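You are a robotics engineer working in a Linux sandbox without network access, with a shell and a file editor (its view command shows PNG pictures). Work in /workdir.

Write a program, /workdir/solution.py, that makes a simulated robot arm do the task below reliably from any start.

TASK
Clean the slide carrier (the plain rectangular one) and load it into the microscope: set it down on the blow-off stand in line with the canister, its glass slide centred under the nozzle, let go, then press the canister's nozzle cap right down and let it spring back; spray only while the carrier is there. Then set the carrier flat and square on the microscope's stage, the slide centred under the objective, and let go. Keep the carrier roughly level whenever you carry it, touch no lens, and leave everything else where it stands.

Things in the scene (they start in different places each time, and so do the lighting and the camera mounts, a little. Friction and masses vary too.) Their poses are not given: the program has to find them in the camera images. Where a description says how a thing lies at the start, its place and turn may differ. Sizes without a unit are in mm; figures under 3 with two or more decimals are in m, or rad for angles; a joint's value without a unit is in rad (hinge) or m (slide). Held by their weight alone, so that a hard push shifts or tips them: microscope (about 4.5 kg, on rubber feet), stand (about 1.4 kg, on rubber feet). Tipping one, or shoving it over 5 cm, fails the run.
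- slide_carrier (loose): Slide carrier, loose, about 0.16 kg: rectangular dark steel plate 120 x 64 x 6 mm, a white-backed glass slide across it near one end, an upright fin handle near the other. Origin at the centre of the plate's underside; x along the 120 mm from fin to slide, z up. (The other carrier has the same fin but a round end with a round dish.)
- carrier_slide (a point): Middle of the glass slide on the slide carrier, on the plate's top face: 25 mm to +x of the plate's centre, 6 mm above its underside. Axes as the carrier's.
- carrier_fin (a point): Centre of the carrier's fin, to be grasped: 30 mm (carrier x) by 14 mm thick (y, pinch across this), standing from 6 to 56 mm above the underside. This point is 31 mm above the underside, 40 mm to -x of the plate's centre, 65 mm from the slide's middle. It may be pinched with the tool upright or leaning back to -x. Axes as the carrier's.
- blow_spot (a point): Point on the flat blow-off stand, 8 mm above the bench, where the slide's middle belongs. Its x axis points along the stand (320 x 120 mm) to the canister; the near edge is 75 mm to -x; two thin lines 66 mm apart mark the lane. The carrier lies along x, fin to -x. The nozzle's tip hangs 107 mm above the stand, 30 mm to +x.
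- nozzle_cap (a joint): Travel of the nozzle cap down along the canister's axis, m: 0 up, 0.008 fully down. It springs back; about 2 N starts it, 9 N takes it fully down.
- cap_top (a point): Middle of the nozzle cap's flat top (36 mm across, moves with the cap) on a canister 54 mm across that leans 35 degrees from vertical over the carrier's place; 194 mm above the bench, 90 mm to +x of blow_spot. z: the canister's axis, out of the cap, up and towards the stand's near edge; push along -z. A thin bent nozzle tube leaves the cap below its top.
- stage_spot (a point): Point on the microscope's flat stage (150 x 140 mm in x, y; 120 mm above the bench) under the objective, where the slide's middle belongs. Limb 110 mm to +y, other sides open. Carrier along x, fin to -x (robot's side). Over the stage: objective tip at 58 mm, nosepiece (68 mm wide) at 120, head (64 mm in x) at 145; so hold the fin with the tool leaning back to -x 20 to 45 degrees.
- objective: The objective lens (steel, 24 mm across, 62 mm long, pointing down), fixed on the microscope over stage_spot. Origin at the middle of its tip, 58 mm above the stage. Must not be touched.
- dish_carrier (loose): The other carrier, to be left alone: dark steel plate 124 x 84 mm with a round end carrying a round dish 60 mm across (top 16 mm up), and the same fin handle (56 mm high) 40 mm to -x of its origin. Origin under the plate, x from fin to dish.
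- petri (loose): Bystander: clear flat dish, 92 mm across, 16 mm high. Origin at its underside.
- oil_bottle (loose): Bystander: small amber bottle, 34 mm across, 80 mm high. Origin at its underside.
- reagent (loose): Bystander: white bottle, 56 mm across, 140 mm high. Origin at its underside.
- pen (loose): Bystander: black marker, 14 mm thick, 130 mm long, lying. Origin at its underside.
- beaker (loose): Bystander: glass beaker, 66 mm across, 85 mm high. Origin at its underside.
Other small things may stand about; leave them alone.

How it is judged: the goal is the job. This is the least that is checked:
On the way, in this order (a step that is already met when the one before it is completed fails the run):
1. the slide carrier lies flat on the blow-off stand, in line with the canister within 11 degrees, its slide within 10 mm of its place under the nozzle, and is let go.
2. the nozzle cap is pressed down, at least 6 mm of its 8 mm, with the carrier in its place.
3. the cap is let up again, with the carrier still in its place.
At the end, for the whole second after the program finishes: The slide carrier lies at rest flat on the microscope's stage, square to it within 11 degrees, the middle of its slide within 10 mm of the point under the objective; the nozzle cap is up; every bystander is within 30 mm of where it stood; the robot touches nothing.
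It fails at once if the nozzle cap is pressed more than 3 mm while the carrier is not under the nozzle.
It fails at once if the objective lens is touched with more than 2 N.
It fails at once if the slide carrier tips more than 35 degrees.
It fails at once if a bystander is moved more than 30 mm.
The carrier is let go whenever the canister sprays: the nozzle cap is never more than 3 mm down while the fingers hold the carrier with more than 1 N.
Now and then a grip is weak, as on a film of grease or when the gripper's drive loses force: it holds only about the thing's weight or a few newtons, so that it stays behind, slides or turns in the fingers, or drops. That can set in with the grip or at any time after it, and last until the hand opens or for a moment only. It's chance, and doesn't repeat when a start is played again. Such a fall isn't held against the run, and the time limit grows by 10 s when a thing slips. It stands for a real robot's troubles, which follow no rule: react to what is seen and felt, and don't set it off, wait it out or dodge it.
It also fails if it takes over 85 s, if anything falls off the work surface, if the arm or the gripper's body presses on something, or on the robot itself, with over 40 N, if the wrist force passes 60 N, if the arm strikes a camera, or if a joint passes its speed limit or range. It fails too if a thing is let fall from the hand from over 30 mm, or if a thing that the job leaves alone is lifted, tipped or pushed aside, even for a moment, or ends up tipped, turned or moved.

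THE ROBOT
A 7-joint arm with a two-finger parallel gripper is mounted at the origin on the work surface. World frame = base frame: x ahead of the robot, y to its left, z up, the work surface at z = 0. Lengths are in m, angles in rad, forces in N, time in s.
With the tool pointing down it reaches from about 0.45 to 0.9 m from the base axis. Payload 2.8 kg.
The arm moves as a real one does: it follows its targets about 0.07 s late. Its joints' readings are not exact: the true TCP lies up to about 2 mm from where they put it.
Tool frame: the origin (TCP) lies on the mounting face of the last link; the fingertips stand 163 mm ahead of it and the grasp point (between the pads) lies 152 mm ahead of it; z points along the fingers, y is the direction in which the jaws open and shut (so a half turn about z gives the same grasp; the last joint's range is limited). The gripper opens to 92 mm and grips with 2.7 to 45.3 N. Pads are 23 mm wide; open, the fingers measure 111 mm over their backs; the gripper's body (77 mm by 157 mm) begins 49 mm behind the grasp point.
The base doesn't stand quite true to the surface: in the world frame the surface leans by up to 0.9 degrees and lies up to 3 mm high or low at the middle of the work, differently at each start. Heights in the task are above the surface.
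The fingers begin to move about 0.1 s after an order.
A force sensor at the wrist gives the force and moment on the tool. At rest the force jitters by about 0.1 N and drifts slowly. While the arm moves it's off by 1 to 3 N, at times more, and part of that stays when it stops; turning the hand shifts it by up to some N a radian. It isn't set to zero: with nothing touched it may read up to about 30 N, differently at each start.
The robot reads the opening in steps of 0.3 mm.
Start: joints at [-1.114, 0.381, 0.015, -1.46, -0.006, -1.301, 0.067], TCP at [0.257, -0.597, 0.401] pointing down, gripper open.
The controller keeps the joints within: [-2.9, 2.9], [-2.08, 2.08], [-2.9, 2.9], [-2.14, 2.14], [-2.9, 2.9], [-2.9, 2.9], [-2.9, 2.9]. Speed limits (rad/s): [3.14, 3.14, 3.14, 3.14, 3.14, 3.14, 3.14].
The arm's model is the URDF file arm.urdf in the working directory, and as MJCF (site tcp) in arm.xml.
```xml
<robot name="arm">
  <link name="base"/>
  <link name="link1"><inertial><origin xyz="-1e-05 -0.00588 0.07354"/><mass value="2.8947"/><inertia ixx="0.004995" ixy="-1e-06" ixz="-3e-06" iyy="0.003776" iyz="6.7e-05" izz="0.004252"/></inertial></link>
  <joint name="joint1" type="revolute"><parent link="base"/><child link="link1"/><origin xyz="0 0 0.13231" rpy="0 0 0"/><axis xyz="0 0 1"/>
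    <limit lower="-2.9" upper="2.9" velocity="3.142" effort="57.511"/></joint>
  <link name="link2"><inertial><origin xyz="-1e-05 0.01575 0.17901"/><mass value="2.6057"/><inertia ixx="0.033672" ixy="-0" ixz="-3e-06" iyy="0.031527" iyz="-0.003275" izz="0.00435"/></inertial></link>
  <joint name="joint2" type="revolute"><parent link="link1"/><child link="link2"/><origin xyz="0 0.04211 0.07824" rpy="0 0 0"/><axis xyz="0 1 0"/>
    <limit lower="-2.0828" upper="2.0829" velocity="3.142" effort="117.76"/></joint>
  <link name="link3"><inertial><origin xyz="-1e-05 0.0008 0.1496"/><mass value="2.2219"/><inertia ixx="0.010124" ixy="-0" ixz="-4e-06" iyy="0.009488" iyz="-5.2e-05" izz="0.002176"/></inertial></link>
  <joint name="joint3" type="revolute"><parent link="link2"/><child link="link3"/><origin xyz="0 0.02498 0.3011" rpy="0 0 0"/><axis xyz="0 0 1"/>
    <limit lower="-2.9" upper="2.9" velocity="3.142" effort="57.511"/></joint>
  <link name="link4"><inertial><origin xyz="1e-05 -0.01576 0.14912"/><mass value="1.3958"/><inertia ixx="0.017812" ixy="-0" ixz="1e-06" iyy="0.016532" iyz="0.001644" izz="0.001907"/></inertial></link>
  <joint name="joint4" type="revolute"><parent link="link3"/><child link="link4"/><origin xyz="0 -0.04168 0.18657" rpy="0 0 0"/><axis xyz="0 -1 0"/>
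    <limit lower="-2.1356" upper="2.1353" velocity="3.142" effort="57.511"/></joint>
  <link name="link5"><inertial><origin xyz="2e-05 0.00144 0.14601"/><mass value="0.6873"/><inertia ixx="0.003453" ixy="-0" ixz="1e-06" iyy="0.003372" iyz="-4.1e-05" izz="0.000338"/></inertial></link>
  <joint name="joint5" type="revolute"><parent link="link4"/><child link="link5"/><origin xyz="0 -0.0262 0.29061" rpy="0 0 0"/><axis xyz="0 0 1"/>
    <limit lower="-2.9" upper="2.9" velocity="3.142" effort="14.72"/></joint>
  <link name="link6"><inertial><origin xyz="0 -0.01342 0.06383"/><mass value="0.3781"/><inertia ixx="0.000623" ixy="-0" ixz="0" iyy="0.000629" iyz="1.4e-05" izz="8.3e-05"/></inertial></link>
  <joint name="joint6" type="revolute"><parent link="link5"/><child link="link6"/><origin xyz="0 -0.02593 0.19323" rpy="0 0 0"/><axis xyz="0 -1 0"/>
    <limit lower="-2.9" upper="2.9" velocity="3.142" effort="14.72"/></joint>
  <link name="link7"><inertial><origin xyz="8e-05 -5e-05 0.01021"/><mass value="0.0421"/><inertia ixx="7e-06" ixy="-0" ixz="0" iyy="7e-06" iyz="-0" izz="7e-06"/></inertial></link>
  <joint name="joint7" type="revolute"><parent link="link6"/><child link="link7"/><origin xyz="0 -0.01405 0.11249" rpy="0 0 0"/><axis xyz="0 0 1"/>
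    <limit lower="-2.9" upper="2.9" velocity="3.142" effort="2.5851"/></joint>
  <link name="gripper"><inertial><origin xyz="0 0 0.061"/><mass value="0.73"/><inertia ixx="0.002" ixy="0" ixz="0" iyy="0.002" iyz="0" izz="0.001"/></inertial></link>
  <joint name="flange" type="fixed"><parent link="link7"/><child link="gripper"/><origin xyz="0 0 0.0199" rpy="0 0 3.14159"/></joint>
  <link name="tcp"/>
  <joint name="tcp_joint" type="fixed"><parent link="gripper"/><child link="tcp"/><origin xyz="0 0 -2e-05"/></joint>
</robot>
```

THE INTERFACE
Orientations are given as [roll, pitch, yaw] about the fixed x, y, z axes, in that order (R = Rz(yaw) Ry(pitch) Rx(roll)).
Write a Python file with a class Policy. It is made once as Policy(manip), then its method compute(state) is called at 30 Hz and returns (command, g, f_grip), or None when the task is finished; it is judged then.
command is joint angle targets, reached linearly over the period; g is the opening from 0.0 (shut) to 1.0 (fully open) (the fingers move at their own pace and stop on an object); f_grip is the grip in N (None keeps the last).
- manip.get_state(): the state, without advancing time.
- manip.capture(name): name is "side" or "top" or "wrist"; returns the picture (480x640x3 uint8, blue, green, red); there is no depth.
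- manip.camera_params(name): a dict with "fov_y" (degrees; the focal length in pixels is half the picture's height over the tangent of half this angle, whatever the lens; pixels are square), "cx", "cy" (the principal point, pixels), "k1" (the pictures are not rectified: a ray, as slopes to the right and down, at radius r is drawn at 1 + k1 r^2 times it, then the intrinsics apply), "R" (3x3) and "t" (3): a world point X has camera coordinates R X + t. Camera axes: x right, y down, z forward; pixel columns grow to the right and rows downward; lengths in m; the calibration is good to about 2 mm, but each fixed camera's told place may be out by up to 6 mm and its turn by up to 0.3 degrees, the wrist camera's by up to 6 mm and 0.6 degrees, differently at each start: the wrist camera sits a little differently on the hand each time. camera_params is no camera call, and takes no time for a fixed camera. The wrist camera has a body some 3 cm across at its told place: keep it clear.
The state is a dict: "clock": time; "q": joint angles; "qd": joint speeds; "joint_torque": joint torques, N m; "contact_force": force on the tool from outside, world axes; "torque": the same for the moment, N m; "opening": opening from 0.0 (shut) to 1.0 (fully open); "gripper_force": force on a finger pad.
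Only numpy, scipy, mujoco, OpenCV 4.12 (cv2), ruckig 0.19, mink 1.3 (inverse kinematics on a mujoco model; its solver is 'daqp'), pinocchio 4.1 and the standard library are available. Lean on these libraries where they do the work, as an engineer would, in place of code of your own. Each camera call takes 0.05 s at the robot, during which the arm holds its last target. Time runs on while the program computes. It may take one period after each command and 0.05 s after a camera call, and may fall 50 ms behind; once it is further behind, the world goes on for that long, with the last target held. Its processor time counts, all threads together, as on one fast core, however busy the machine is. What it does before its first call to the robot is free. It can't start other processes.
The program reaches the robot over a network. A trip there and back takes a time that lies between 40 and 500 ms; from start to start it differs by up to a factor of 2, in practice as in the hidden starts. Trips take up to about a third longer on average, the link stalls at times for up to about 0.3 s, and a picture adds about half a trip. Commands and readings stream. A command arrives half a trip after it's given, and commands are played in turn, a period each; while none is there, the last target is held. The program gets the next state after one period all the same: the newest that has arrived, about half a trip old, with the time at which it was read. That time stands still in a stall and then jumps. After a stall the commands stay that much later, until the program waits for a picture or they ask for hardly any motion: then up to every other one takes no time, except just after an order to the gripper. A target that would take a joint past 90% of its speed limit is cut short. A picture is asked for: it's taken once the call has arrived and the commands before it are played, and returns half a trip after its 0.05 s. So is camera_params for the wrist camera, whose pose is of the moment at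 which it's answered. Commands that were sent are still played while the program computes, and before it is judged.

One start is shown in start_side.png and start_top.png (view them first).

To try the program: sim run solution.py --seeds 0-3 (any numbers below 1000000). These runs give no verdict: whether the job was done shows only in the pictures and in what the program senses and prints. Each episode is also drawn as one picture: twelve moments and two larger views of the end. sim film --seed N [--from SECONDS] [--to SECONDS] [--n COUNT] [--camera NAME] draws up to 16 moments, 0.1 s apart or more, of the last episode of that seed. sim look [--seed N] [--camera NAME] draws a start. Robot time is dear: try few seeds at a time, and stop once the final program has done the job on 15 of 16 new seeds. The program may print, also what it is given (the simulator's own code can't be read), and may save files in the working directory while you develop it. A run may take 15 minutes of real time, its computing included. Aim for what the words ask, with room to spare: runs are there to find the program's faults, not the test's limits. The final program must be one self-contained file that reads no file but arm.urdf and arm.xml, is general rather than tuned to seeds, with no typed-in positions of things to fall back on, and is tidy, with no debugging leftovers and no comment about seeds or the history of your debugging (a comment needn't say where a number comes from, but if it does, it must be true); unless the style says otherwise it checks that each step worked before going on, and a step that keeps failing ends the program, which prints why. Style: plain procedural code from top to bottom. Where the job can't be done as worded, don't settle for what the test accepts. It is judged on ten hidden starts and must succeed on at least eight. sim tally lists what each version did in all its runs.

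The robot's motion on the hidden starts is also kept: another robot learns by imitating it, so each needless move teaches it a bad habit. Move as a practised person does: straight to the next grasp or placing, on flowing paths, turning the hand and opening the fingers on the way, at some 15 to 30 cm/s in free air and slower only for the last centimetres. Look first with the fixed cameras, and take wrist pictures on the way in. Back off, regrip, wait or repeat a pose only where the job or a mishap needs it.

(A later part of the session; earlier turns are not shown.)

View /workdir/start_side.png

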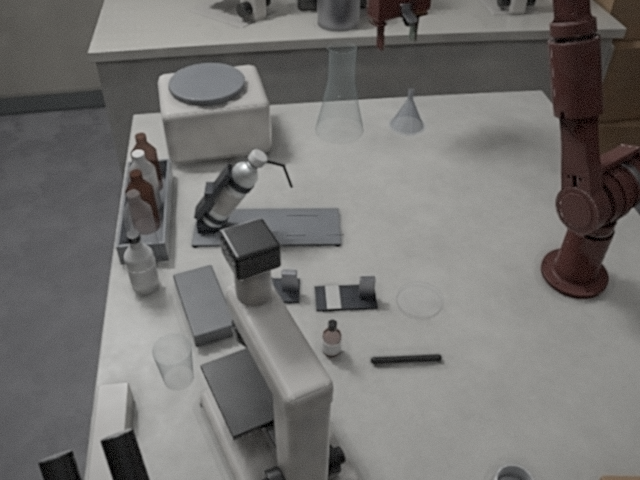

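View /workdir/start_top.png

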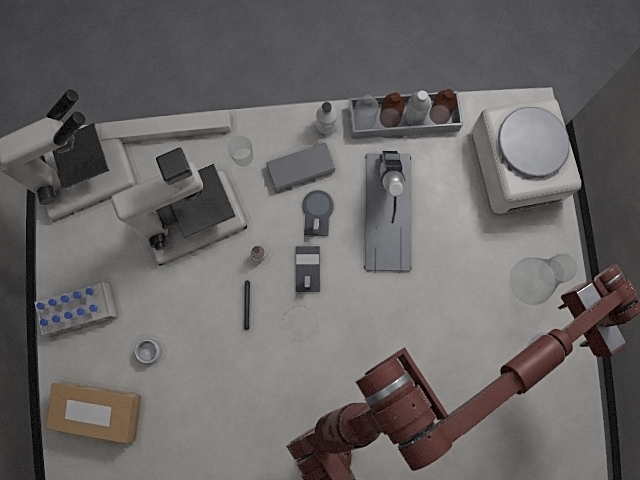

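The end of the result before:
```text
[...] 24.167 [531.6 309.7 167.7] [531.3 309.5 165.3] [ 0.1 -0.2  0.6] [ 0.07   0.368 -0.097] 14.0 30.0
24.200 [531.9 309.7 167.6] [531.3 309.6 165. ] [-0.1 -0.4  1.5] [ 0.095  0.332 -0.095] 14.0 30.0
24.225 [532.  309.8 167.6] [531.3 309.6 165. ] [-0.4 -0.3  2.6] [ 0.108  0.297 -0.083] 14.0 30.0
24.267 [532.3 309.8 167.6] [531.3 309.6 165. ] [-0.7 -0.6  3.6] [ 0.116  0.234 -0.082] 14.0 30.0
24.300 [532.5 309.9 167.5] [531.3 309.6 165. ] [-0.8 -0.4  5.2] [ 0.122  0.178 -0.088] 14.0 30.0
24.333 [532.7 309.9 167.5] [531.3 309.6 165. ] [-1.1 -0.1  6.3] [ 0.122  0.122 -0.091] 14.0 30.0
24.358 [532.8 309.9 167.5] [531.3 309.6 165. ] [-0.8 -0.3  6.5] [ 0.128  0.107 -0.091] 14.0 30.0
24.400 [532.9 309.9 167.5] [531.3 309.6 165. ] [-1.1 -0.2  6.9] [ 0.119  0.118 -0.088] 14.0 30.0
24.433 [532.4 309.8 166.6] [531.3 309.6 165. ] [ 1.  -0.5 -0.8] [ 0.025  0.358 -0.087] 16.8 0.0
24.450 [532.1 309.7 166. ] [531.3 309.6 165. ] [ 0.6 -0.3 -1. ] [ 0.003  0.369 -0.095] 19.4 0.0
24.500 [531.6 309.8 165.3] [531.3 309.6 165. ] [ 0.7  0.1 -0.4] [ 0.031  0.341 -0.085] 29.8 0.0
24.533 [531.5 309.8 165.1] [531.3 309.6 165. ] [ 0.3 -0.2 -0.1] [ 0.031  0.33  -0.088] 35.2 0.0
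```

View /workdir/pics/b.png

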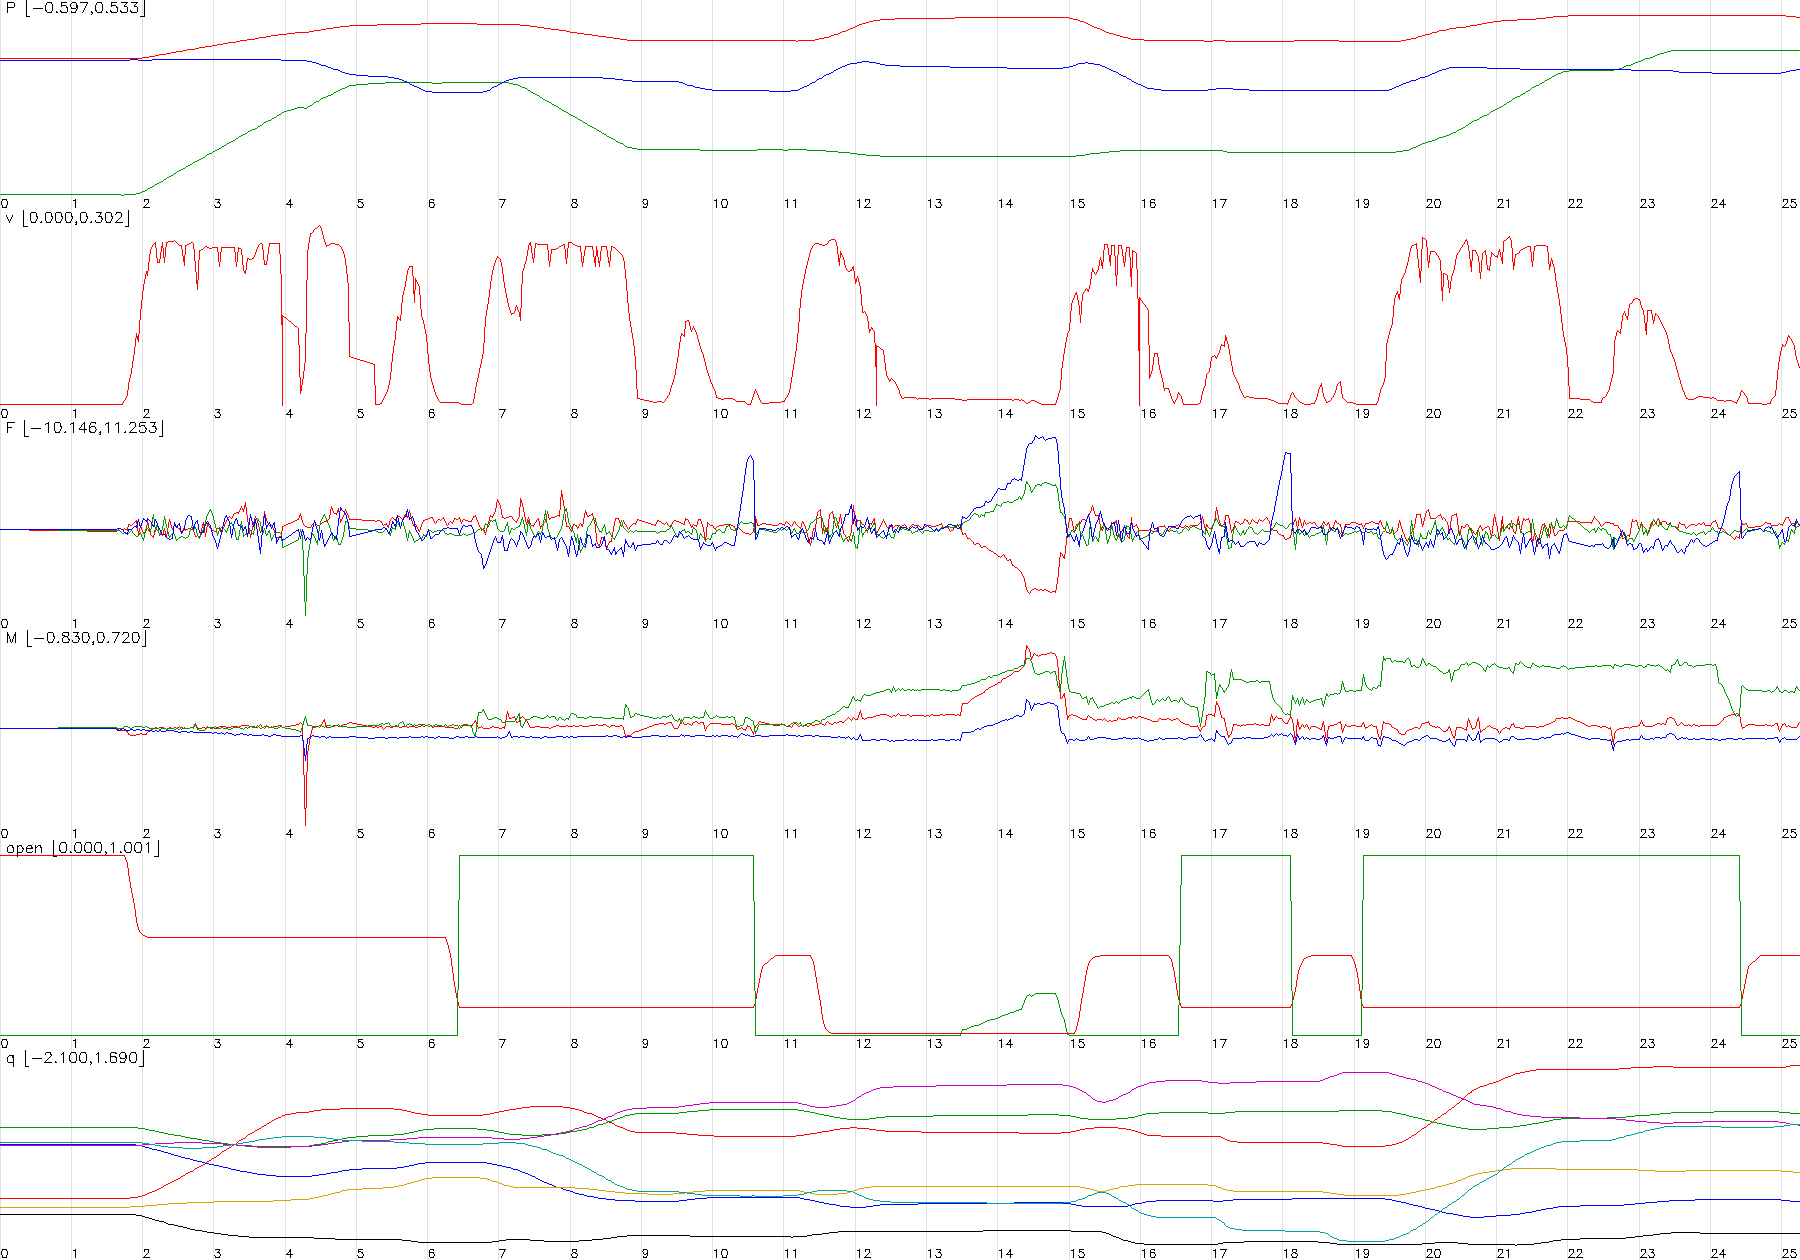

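```bash
cd /workdir; cat > dev/z.py <<'E'
import sys;sys.path.insert(0,'/workdir')
from show import *
from b import grid
L=pickle.load(open('data/r4.pkl','rb'));out=[]
def flat(p,thing,z,w,h,res,off=(0,0,0)):
    v=view_of(p);a,b=np.meshgrid(np.arange(*w,res),np.arange(h[1],h[0],-res))
    X=np.stack([a,b,0*a+z],-1)+off
    uv=S.project(v,S.apply(S.world_to_camera(v,S.scene.x)@S.where(thing,None,v),X)).astype(np.float32)
    return grid(cv2.remap(p['im'],uv,None,cv2.INTER_CUBIC).astype(float)*1.2,w,h,res,.01)
for k in (2,3,5): out.append(flat(L['pics'][k],'carrier',.006,(-.07,.07),(-.04,.04),.00015,-S.PINCH))
o2=[flat(L['pics'][k],'stand',0,(-.095,.065),(-.068,.068),.00017) for k in(3,4)]
A,B=np.vstack(out),np.vstack(o2);h=min(len(A),len(B));cv2.imwrite('pics/a.png',np.hstack([A[:h],B[:h]]))
E
python dev/z.py
```

View /workdir/pics/a.png

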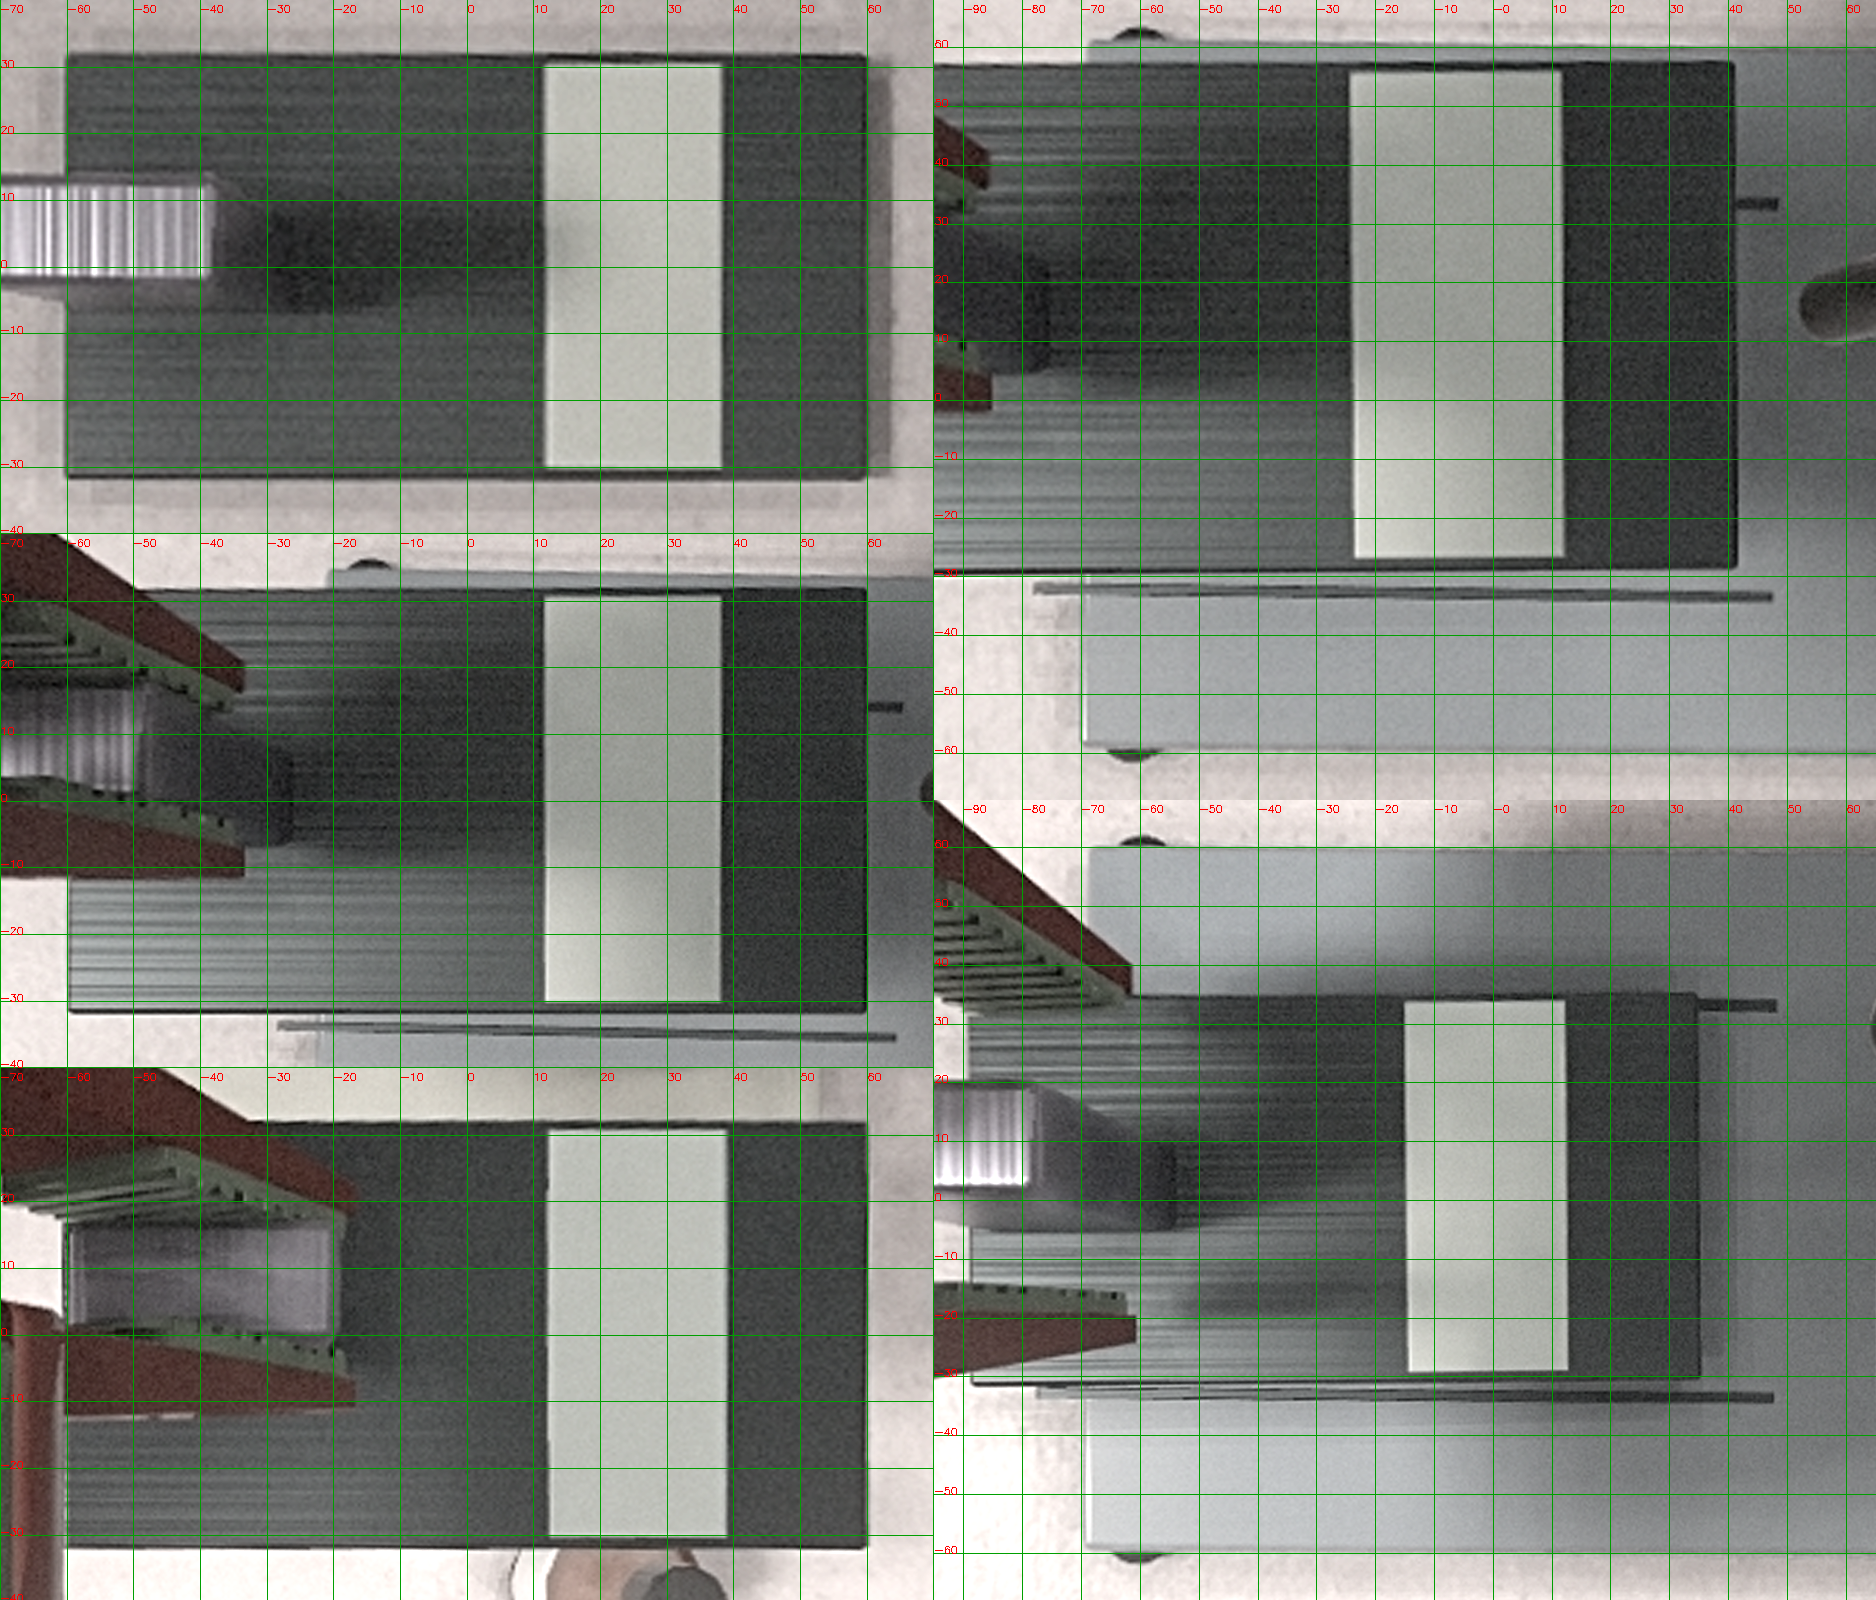

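```bash
cd /workdir; python - <<'E'
s=open('solution.py').read()
# linear grey for edge location
s=s.replace("grey=np.log(cv2.GaussianBlur(grey, (0, 0), 0.9) + 20),","grey=cv2.GaussianBlur(grey, (0, 0), 0.9) + 20,")
s=s.replace("flat = cv2.GaussianBlur(flat, (0, 0), 1.0)","flat = np.log(cv2.GaussianBlur(flat, (0, 0), 1.0))")
s=s.replace("good = seen & (peak == inner) & (top > 0.025)","good = seen & (peak == inner) & (top > 0.025 * profile.mean(1))")
open('solution.py','w').write(s)
E
sed -i 's/grey=np.log(cv2.GaussianBlur(g,(0,0),.9)+20)/grey=cv2.GaussianBlur(g,(0,0),.9)+20/' dev/show.py
cat > dev/z2.py <<'E'
import sys;sys.path.insert(0,'/workdir')
from show import *
from b import grid
acc={};res={}
for i in range(24):
    d=load(i);S.robot.link=L(d);S.start_scene();S.survey();v=S.photograph('top')
    for thing,z,w,h in(('stand',0,(-.1,.27),(-.08,.08)),('scope',0,(-.1,.1),(-.09,.09))):
        a,b=np.meshgrid(np.arange(*w,.00025),np.arange(h[1],h[0],-.00025))
        uv=S.project(v,S.apply(S.world_to_camera(v,S.scene.x)@S.where(thing),np.stack([a,b,0*a+z],-1))).astype(np.float32)
        acc.setdefault((thing,w,h),[]).append(cv2.remap(d['top'],uv,None,cv2.INTER_CUBIC).astype(float))
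    for thing in('stand','scope','carrier'):
        p,n,f,_=S.match_edges(v,thing,S.scene.x,3);m=((f-S.project(v,S.apply(S.world_to_camera(v,S.scene.x)@S.where(thing),p)))*n).sum(1)
        E=S.EDGES[thing]
        for pp,mm in zip(p,m):
            r=E[np.argmin(np.linalg.norm(E[:,:3]-pp,axis=1))];res.setdefault((thing,tuple(r[3:5].round().tolist()),round(float(np.cross(r[3:6],r[:3])[2]*1000)),round(r[2]*1000)),[]).append(mm)
for k,v in res.items(): print(k,len(v),np.percentile(v,[16,50,84]).round(2))
o=[grid(np.mean(v,0),k[1],k[2],.00025,.01) for k,v in acc.items()]
cv2.imwrite('pics/a.png',np.vstack([o[0],np.pad(o[1],((0,0),(0,o[0].shape[1]-o[1].shape[1]),(0,0)))]))
E
python dev/z2.py
```

View /workdir/pics/a.png

```text
('stand', (0.0, -1.0), -75, 0) 575 [-0.26  0.04  0.4 ]
('stand', (0.0, 1.0), -245, 0) 124 [0.3  1.02 1.98]
('stand', (-1.0, 0.0), -60, 0) 1504 [-0.02  0.41  0.83]
('scope', (0.0, -1.0), -75, 0) 664 [-0.22 -0.07  0.06]
('scope', (1.0, 0.0), -70, 0) 718 [-0.24 -0.07  0.05]
('scope', (0.0, 1.0), -75, 0) 266 [-0.9  -0.58 -0.33]
('scope', (-1.0, 0.0), -70, 0) 188 [-0.61 -0.37 -0.02]
('scope', (0.0, -1.0), -30, 282) 225 [-1.08 -0.47 -0.23]
('scope', (1.0, 0.0), -30, 282) 227 [-1.36 -0.57 -0.06]
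('scope', (0.0, 1.0), -30, 282) 240 [-0.48 -0.15  0.09]
('scope', (-1.0, 0.0), -30, 282) 237 [-0.84 -0.41 -0.08]
('carrier', (0.0, -1.0), -23, -39) 264 [-0.2  -0.03  0.17]
('carrier', (1.0, 0.0), -32, -39) 480 [-0.07  0.08  1.13]
('carrier', (0.0, 1.0), -97, -39) 264 [-0.19 -0.09  0.01]
('carrier', (-1.0, 0.0), -32, -39) 480 [-0.08  0.08  1.18]
('carrier', (0.0, 1.0), -49, -39) 384 [-0.28 -0.15 -0.02]
('carrier', (1.0, 0.0), 31, -39) 140 [0.87 1.06 1.35]
('carrier', (0.0, -1.0), 75, -39) 384 [-0.28 -0.2  -0.12]
('carrier', (-1.0, 0.0), 31, -39) 143 [0.76 0.99 1.22]
('stand', (1.0, 0.0), -60, 0) 1038 [0.47 0.86 1.65]
```

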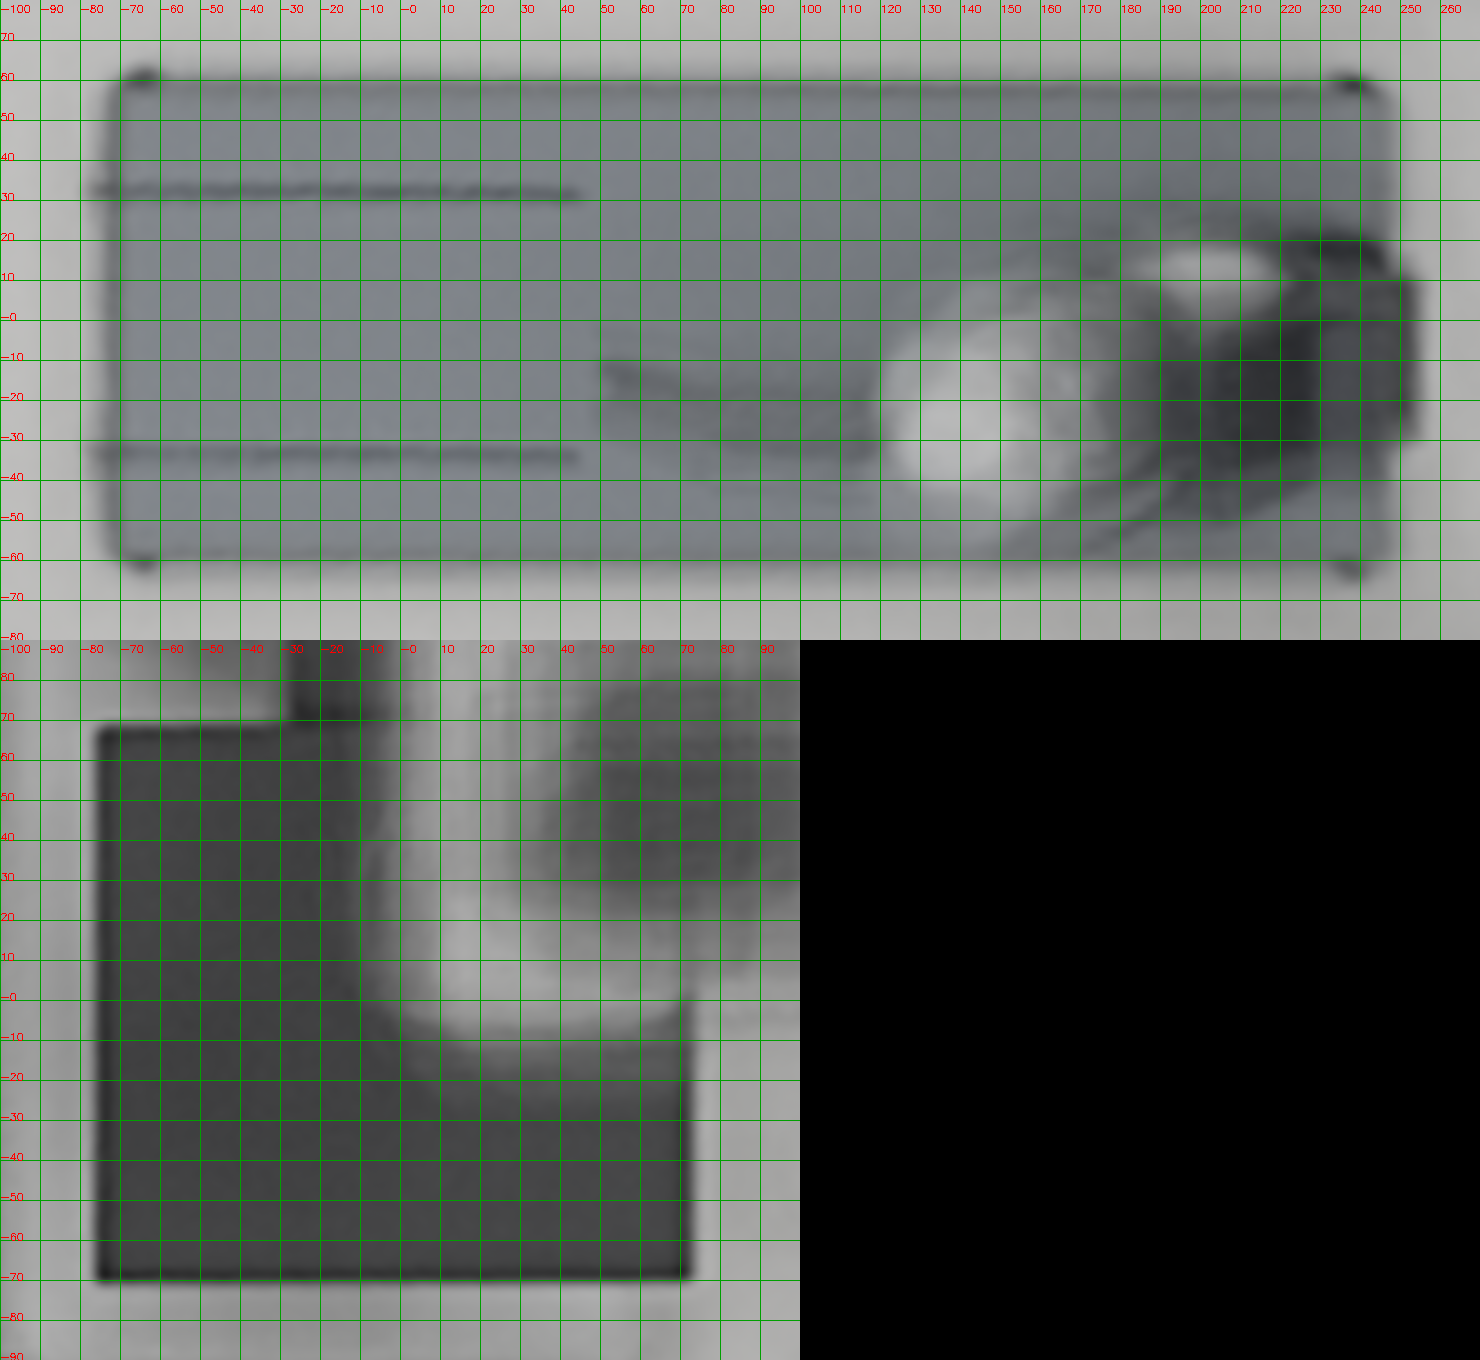

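```bash
cd /workdir; python - <<'E'
s=open('solution.py').read()
def rep(a,b,n=1):
    global s
    assert s.count(a)>=1,a
    s=s.replace(a,b)
def cut(a,b,new):
    global s
    i=s.index(a);j=s.index(b,i);s=s[:i]+new+s[j:]
cut("# Each thing's frame:","# ---------------------------------------------------------------- seeing",'''# Each thing's frame: the carrier's at PINCH, the stand's at blow_spot, the microscope's at
# stage_spot, the fingers' (fully open) is the tool's.
FROM_PINCH = np.r_[PINCH, 0, 0, 0, 0]
PLATE = rectangle(-0.060, 0.060, -0.032, 0.032, 0.006, 0.006, side=0.006) - FROM_PINCH
SLIDE = rectangle(0.012, 0.038, 0.030, -0.030, 0.0075, 0.003) - FROM_PINCH
LANES = np.vstack([rectangle(-0.0835, 0.042, y - 0.0008, y + 0.0008, 0.0, 0.008) for y in (-0.033, 0.033)])
EDGES = {
    "carrier": np.vstack([PLATE, SLIDE[SLIDE[:, 3] == 0]]),
    "stand": rectangle(-0.075, 0.245, -0.060, 0.060, 0.0, 0.004, side=0.005),
    "scope": np.vstack([rectangle(-0.075, 0.075, -0.070, 0.070, 0.0, 0.005, side=0.010),
                        rectangle(-0.029, 0.029, -0.029, 0.029, 0.282, 0.006, side=0.030)]),
    "fingers": np.vstack([edge((0.0125, 0.079, 0.1040), (0.0125, 0.061, 0.1045), 0.003),
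                          edge((0.0125, 0.0568, 0.108), (0.0125, 0.0530, 0.161), 0.003),
                          edge((0.0125, 0.0525, 0.1625), (0.0125, 0.0495, 0.1625), 0.0006),
                          edge((0.009, 0.0468, 0.163), (-0.009, 0.0468, 0.163), 0.003),
                          edge((-0.009, -0.0468, 0.163), (0.009, -0.0468, 0.163), 0.003),
                          edge((0.0125, -0.0495, 0.1625), (0.0125, -0.0525, 0.1625), 0.0006),
                          edge((0.0125, -0.0530, 0.161), (0.0125, -0.0559, 0.120), 0.003)]),
}

# Boxes (low corner, high corner) that hide edges behind them: the fin; the nozzle tube, canister
# and holder; the microscope's head, limb, nosepiece, objective and top.
BLOCKS = {
    "carrier": [((-0.020, -0.009, -0.038), (0.014, 0.009, 0.013))],
    "stand": [((0.025, -0.005, 0.100), (0.080, 0.005, 0.180)), ((0.070, -0.030, 0.090), (0.160, 0.030, 0.200)),
              ((0.120, -0.036, 0.002), (0.250, 0.036, 0.160))],
    "scope": [((-0.034, -0.037, 0.143), (0.034, 0.170, 0.200)), ((-0.034, 0.067, -0.020), (0.034, 0.170, 0.150)),
              ((-0.033, -0.018, 0.122), (0.033, 0.018, 0.145)), ((-0.024, -0.032, 0.122), (0.024, 0.032, 0.145)),
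              ((-0.012, -0.012, 0.058), (0.012, 0.012, 0.122)), ((-0.024, -0.024, 0.200), (0.024, 0.024, 0.250))],
}
PLATE_BLOCK = (-0.026, -0.035, -0.0445), (0.100, 0.035, -0.037)


''')
rep('''    return [np.r_[a + (b - a) * (i + 0.5) / count, (b - a) / length, side] for i in range(count)]''','''    return np.array([np.r_[a + (b - a) * (i + 0.5) / count, (b - a) / length, side] for i in range(count)])''')
rep('''[row for i in range(4) for row in edge(corners[i - 1], corners[i], step, side)]''','''np.vstack([edge(corners[i - 1], corners[i], step, side) for i in range(4)])''')
rep("blocks.append((where(\"carrier\", x, view), CARRIER_PLATE))","blocks.append((where(\"carrier\", x, view), PLATE_BLOCK))")
rep('for T, box in blocks + [(where("scope", x), SCOPE_TOP)]:','for T, box in blocks:')
rep('''        through = (enter < leave) & (enter < 1) & (leave > 0)
        behind |= through & (leave < 1) if box is SCOPE_TOP else through
''','''        behind |= (enter < leave) & (enter < 1) & (leave > 0)
''')
cut("def search(","    levels = []",'''def edges_of(thing, view):
    """The edges to fit. Only the wrist camera resolves the lane lines and the slide's ends, and on
    the stand or the stage the plate's own outline is lost among other dark things."""
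    if view.camera == "wrist" and thing == "stand":
        return np.vstack([EDGES["stand"], LANES])
    if view.camera == "wrist" and thing == "carrier":
        on_dark = scene.hold is None and surface_under(where("carrier"))[0] != "bench"
        return SLIDE if on_dark else np.vstack([PLATE, SLIDE])
    return EDGES[thing]


def search(view, rows, around, spans, turns, cell):
    """Best (score from 0 to 1, frame) for edges slid up to spans (x, y) and turned in the plane of a frame."""
    half = int(np.linalg.norm(rows[:, :2], axis=1).max() / cell) + 1
    nx, ny = (int(span / cell) for span in spans)
    xs, ys = np.meshgrid(*(np.arange(-n - half, n + half + 1, dtype=np.float32) * cell for n in (nx, ny)))
    to_camera = world_to_camera(view, scene.x) @ around
''')
cut("    for z in np.unique","        pixels = project(view, apply(to_camera, grid))",'''    for z in np.unique(rows[:, 2].round(2)):
        level = rows[rows[:, 2].round(2) == z]
        grid = np.dstack([xs, ys, np.full_like(xs, level[:, 2].mean())])
''')
rep("rows[rows[:, 2] == z]))","level))")
rep("slope[low:high + 2 * reach, left:right + 2 * reach]","slope[low:high + 2 * ny, left:right + 2 * nx]")
rep("frame((i - reach) * cell, (j - reach) * cell, rz=turn)","frame((i - nx) * cell, (j - ny) * cell, rz=turn)")
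rep("rows, T, to_camera = EDGES[thing], where","rows, T, to_camera = edges_of(thing, view), where")
rep("    prior = np.linalg.inv(scene.cov)\n","    prior, noise = np.linalg.inv(scene.cov), 1.5 if view.camera == \"wrist\" else 4.0\n")
rep("/ 1.5 ** 2","/ noise ** 2")
rep("search(view, thing, frame(0.5, 0, height), 0.5, np.radians(np.arange(-turn, turn + 1, 4)), 0.004)","search(view, EDGES[thing], frame(0.55, 0, height), (0.3, 0.5),\n                          np.radians(np.arange(-turn, turn + 1, 4)), 0.005)")
rep('''    fit(view, ["stand", "scope", "carrier"], (3, 2, 2))
''','''    fit(view, ["stand", "scope", "carrier"], (3, 2, 2))
    for thing in ("stand", "scope", "carrier"):      # shadows shift the outlines a little
        scene.cov[PARTS[thing], PARTS[thing]] += np.diag(np.square([0.002, 0.002, 0, 0, 0, 0.012]))
''')
rep('''    score, T = search(view, "carrier", where("carrier"), 0.024, np.radians([-6, -3, 0, 3, 6]), 0.002)''','''    rows = EDGES["carrier"] if surface_under(where("carrier"))[0] == "bench" else SLIDE
    score, T = search(view, rows, where("carrier"), (0.024, 0.024), np.radians([-6, -3, 0, 3, 6]), 0.002)''')
rep("np.arange(0, 46, 5)","np.arange(0, 56, 5)")
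rep('search(view, "carrier", ideal @ frame(ry=droop), 0.016, [0.0], 0.002)','search(view, EDGES["carrier"], ideal @ frame(ry=droop), (0.016, 0.004), [0.0], 0.002)')
rep('''    shares = fit(view, ["carrier", target], (12, 6, 3, 2), start)
    if shares["carrier"] < 0.35:
        raise Mishap("the carrier is not to be seen in the fingers")
''','''    shares = fit(view, ["carrier", target], (18, 9, 4, 2), start)
    if not holding():
        raise Mishap("the carrier slipped out of the fingers")
    if shares["carrier"] < 0.3:
        raise Failure("cannot see how the carrier sits in the fingers")
''')
rep('search(view, "carrier", around, 0.24, turns, cell)','search(view, SLIDE if name == "scope" else EDGES["carrier"], around, (0.2, 0.2), turns, cell)')
rep("SPEED, CREEP, JOINT_SPEED = 0.27, 0.010, 1.9","SPEED, CREEP, JOINT_SPEED = 0.27, 0.013, 1.9")
rep("OPEN, GRIP = 0.44, 30.0","OPEN, GRIP = 0.44, 24.0")
cut("def fetch(","def run(link)",'''def clear_grasp(lean, spin):
    """The hand's pose at the fin, set off sideways if the gripper's body would graze the stage."""
    on_bench = surface_under(where("carrier"))[0] == "bench"
    for aside in (0.0, -0.004, -0.008, -0.012):
        pose = shifted(at_carrier(lean, spin, FAR_SWING if on_bench else max(NEAR_SWING, robot.pose[SWING])), left=aside)
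        if min(room_from(STAGE, pose), room_from(HEAD, pose)) > 0.007:
            pose = least_swing(pose, 3.3)
            if pose is not None:
                return pose
    raise Failure("the hand cannot get at the carrier where it lies")


def pinch():
    robot.opening = 0.0
    firm = yield from wait(lambda: robot.state["gripper_force"] > GRIP / 2 and robot.state["opening"] < 0.25, 1.2)
    if not (firm and holding()):
        raise Mishap("the fingers did not get a firm hold of the fin")
    scene.hold = np.linalg.inv(tool_frame(np.r_[0, 0, 0, 0, robot.pose[LEAN:]]))
    believe("carrier", 0, [0.002] * 6)


def pick_up(lean, spin):
    """Grasp the lying carrier; unless the fingers are at the fin already, look at it from above first."""
    grasp = clear_grasp(lean, spin)
    if np.linalg.norm(grasp[:3] - robot.pose[:3]) > 0.015 or abs(spin - robot.pose[SPIN]) > 0.1:
        over = within_reach(shifted(grasp, up=0.040 if surface_under(where("carrier"))[0] == "scope" else 0.100))
        height = max(robot.pose[Z], over[Z])
        way = [np.r_[pose[:2], height, pose[3:]] for pose in (robot.pose, robot.pose + 0.8 * (over - robot.pose))]
        robot.opening = OPEN + 0.1
        yield from move([*map(within_reach, way), over], radius=0.04)
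        see_lying_carrier()
        grasp = clear_grasp(lean, spin)
    yield from move([grasp])
    yield from pinch()


def hand_for(T, swing):
    """The hand pose that puts the held carrier's spot (the point under the slide's middle) at frame T."""
    held = scene.x[PARTS["carrier"]]
    turned = T @ frame(*PINCH_FROM_SPOT, rz=-held[5])
    return hand_at(turned, -held[:3], robot.pose[LEAN], robot.pose[SPIN], swing)


def set_down(waypoints, speed=SPEED):
    """Move along the waypoints, feel for the surface at the last, and let go."""
    rest, up = waypoints[-1], np.array([0, 0, 1.0])
    free = [force_along(up)]

    def touched():
        if robot.pose[Z] > rest[Z] + 0.002:
            free.append(force_along(up))
        return force_along(up) > min(np.median(free[-5:]) + 4.0, free[0] + 15.0)

    felt = yield from move([*waypoints[:-1], shifted(rest, up=-0.007)], speed, 0.012, 0.011, touched)
    if not (felt or (yield from wait(touched, 0.5))):
        raise Failure("found no surface to set the carrier on")
    believe_lying(forward(robot.q) @ scene.hold @ frame(*scene.x[PARTS["carrier"]]),
                  [0.01, 0.01, 0.0005, 0.005, 0.005, 0.1])
    yield from open_fingers()


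def check_placed(spot):
    see_lying_carrier([spot])
    distance, turn = miss_from(spot)
    print(f"carrier on the {spot}: {1000 * distance:.1f} mm and {np.degrees(turn):.1f} degrees off")
    if distance > 0.006 or turn > np.radians(7):
        raise Mishap(f"the carrier is not in its place on the {spot}")


def carry_to_stand(place):
    """Carry the held carrier over a place (a frame relative to blow_spot), look, and set it down there."""
    rest = hand_for(where("stand") @ place, NEAR_SWING)
    if over_surface() == "stand":
        way = [shifted(robot.pose, up=0.018), shifted(rest, up=0.018)]
    else:
        lifted, level = shifted(robot.pose, up=CARRY + 0.005), shifted(rest, up=CARRY - STAND_TOP)
        way = [lifted]
        for corner in [*past_canister(lifted, level), level]:
            way += around_base(way[-1], corner)
        way[-1] = shifted(rest, up=0.060)
    yield from move(way)
    see_held_carrier("stand")
    yield from set_down([hand_for(where("stand") @ place, NEAR_SWING)])


def put_under_nozzle():
    yield from pick_up(lean_for_stand([8, 4, 0, -4], 0.0) - np.radians(3), 0.0)
    yield from carry_to_stand(np.eye(4))
    check_placed("stand")


def spray(then):
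    """From the fin to the cap, push it right down with the shut fingertips, let it spring back, and
    return to the fin in the pose 'then'. Forces along the cap's axis tell how far the cap went."""
    stand = where("stand")
    touching = backed_off(hand_at(stand, CAP, CAP_LEAN, then[SPIN] / 2, NEAR_SWING), TIPS_AHEAD - GRASP_AHEAD)
    axis, clear_of_fin = tool_frame(touching)[:3, 2], robot.pose[Z] + 0.040
    trace = []

    def feel():
        depth = (apply(forward(robot.state["q"]), [0, 0, GRASP_AHEAD]) - touching[:3]) @ axis
        trace.append((depth, force_along(-axis)))
        return trace[-1][1] - free_force()

    def free_force():
        return np.median([force for depth, force in trace if depth < -0.004][-5:])

    def way_to_cap(fin):
        beside = hand_at(stand, (0.0, 0, 0.210), max(np.radians(20), fin[LEAN]), 0, NEAR_SWING)
        beside[SPIN] = 0.3 * fin[SPIN] + 0.7 * touching[SPIN]
        return [shifted(fin, ahead=0.004, up=0.070), beside, backed_off(touching, 0.040)]

    yield from move([*way_to_cap(robot.pose), backed_off(touching, -CAP_TRAVEL - 0.008)], SPEED, 0.014,
                    CAP_TRAVEL + 0.012, lambda: feel() > CAP_FORCE + 2 and trace[-1][0] > -0.004,
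                    lambda pose: 0.0 if pose[Z] > clear_of_fin else OPEN)
    yield from wait(lambda: feel() > CAP_FORCE + 6, 0.25)
    free, bottom = free_force(), trace[-1][0]
    travel = bottom - max(depth for depth, force in trace if force - free < 1.5)
    print(f"cap pressed {1000 * travel:.1f} mm with {trace[-1][1] - free:.1f} N")
    pressed = travel > CAP_TRAVEL - 0.0015 and trace[-1][1] - free > CAP_FORCE

    del trace[:-1]
    yield from move([*way_to_cap(then)[::-1], then], SPEED, 0.014, 0.0, lambda: feel() is None,
                    lambda pose: OPEN if (pose[:3] - touching[:3]) @ axis < -0.015 else 0.0)
    if not pressed:
        raise Mishap("the nozzle cap did not go right down")
    rising = [force - free for depth, force in trace if 0.001 < bottom - depth < 0.005]
    if rising and max(rising) < 1.5:
        raise Mishap("the nozzle cap did not spring back")


def regrip_place(loading):
    """The least turn of the carrier on the stand at which the arm reaches the fin with the loading lean."""
    for turn in np.radians(np.arange(0, 81, 5)):
        place = frame(-0.020, -0.005, rz=turn) @ frame(0.020)
        if reachable(hand_at(where("stand") @ place, PINCH_FROM_SPOT, loading[LEAN], loading[SPIN], NEAR_SWING), 0.035):
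            return place
    raise Failure("the arm cannot reach the fin on the stand with the hand leaning back")


def first_grasp(loading):
    """The hand's pose at the fin on the stand: with the loading lean, or else as near to it as can be."""
    for lean in np.arange(loading[LEAN], -0.2, -0.05):
        pose = at_carrier(lean, loading[SPIN], NEAR_SWING)
        if reachable(pose):
            return pose
    raise Failure("the carrier lies too near the base for the arm")


def carry_to_stage(loading):
    """Carry the held carrier beside the stage, look, bring it in under the objective and set it down."""
    skew = loading[YAW] - heading(where("scope"))
    if over_surface() == "scope":
        way_in = [shifted(robot.pose, up=0.015), shifted(loading, ahead=-0.003, up=0.015)]
        yield from move(way_in[:1])
    else:
        way, way_in = out_of_stand(robot.pose), way_off_stage(loading)[::-1]
        yield from move(way + around_base(way[-1], shifted(way_in[0], up=0.005)))
    see_held_carrier("scope")
    rest = hand_for(where("scope") @ frame(rz=skew), loading[SWING])
    sag = 0.09 * np.sin(max(scene.x[PARTS["carrier"]][4] - 0.05, 0.0))
    way = [shifted(pose + rest - loading, up=sag) for pose in (way_in if sag else way_in[1:])]
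    yield from set_down([within_reach(pose) for pose in way] + [rest], 0.16)


def put_under_objective(loading):
    """Where the loading lean is out of reach on the stand, turn the carrier there and regrip first."""
    surface = surface_under(where("carrier"))[0]
    if surface == "bench":
        yield from pick_up(np.radians(5), 0.0)
        yield from carry_to_stand(regrip_place(loading))
    elif surface == "stand" and (grasp := first_grasp(loading))[LEAN] < loading[LEAN]:
        yield from pick_up(grasp[LEAN], grasp[SPIN])
        rest = hand_for(where("stand") @ regrip_place(loading), NEAR_SWING)
        yield from set_down([shifted(robot.pose, up=0.018), shifted(rest, up=0.018), rest])
    yield from pick_up(loading[LEAN], loading[SPIN])
    yield from carry_to_stage(loading)
    check_placed("scope")


def recover():
    """Open the hand and find out where the carrier lies now."""
    dropped, scene.hold = scene.hold is not None, None
    yield from open_fingers()
    if not dropped:
        try:
            return see_lying_carrier()
        except Mishap:
            yield from move([within_reach(shifted(robot.pose, up=0.040))])
    yield from wait(lambda: False, 0.3)
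    find_lost_carrier()


def insist(step, *arguments):
    for _ in range(ATTEMPTS):
        try:
            return (yield from step(*arguments))
        except Mishap as mishap:
            print(f"{step.__name__}: {mishap}")
            yield from recover()
    raise Failure(f"{step.__name__} went wrong {ATTEMPTS} times")


def job():
    start_scene()
    calibrate_wrist()
    survey()
    yield from insist(put_under_nozzle)
    loading = plan_loading()
    yield from insist(spray, first_grasp(loading))
    yield from insist(put_under_objective, loading)
    yield from move([within_reach(shifted(robot.pose, ahead=-0.012, up=0.030))])


''')
rep("    except (Failure, Mishap) as reason","    except Failure as reason")
rep('''    """How far the slide's middle is from a spot, how far the carrier is turned, and how far tilted."""''','''    """How far the slide's middle is from a spot, and how far the carrier is turned."""''')
rep(", abs(heading(T)), np.arccos(min(T[2, 2], 1.0))",", abs(heading(T))")
rep('''def believe_lying''','''def over_surface():
    """The name of the surface under the held carrier."""
    return surface_under(frame(*robot.pose[:3], rz=robot.pose[YAW]))[0]


def believe_lying''')
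cut("def within_reach","def around_base",'''def within_reach(pose):
    """The pose, or if the arm cannot take it, one with more swing or further from the base."""
    outwards = backed_off(pose, WRIST_BEHIND)[:2]
    step = np.r_[0.008 * outwards / np.linalg.norm(outwards), np.zeros(5)]
    if pose[SPIN] > 3 and not reachable(pose) and reachable(np.r_[pose[:SPIN], 0, pose[SWING]]):
        step = np.r_[np.zeros(6), 0.04]              # it is the last joint's range that is in the way
    return next((pose + n * step for n in range(20) if reachable(pose + n * step)), pose)


''')
rep("""    yield from move([grasp])
    yield from pinch()""","""    if np.abs(grasp - robot.pose).max() > 1e-3:
        yield from move([grasp])
    yield from pinch()""")
open('solution.py','w').write(s)
E
sed -i 's/S.EDGES\[t\]/S.edges_of(t,view)/' dev/t1.py
python dev/t1.py | cut -c1-50,104- & python dev/mc.py 0 |grep -v 'done.*{}' >/tmp/o0 & python dev/mc.py 100 >/tmp/o1 & python dev/mc.py 100 1 >/tmp/o2; wait; cat /tmp/o0 /tmp/o1 /tmp/o2
```

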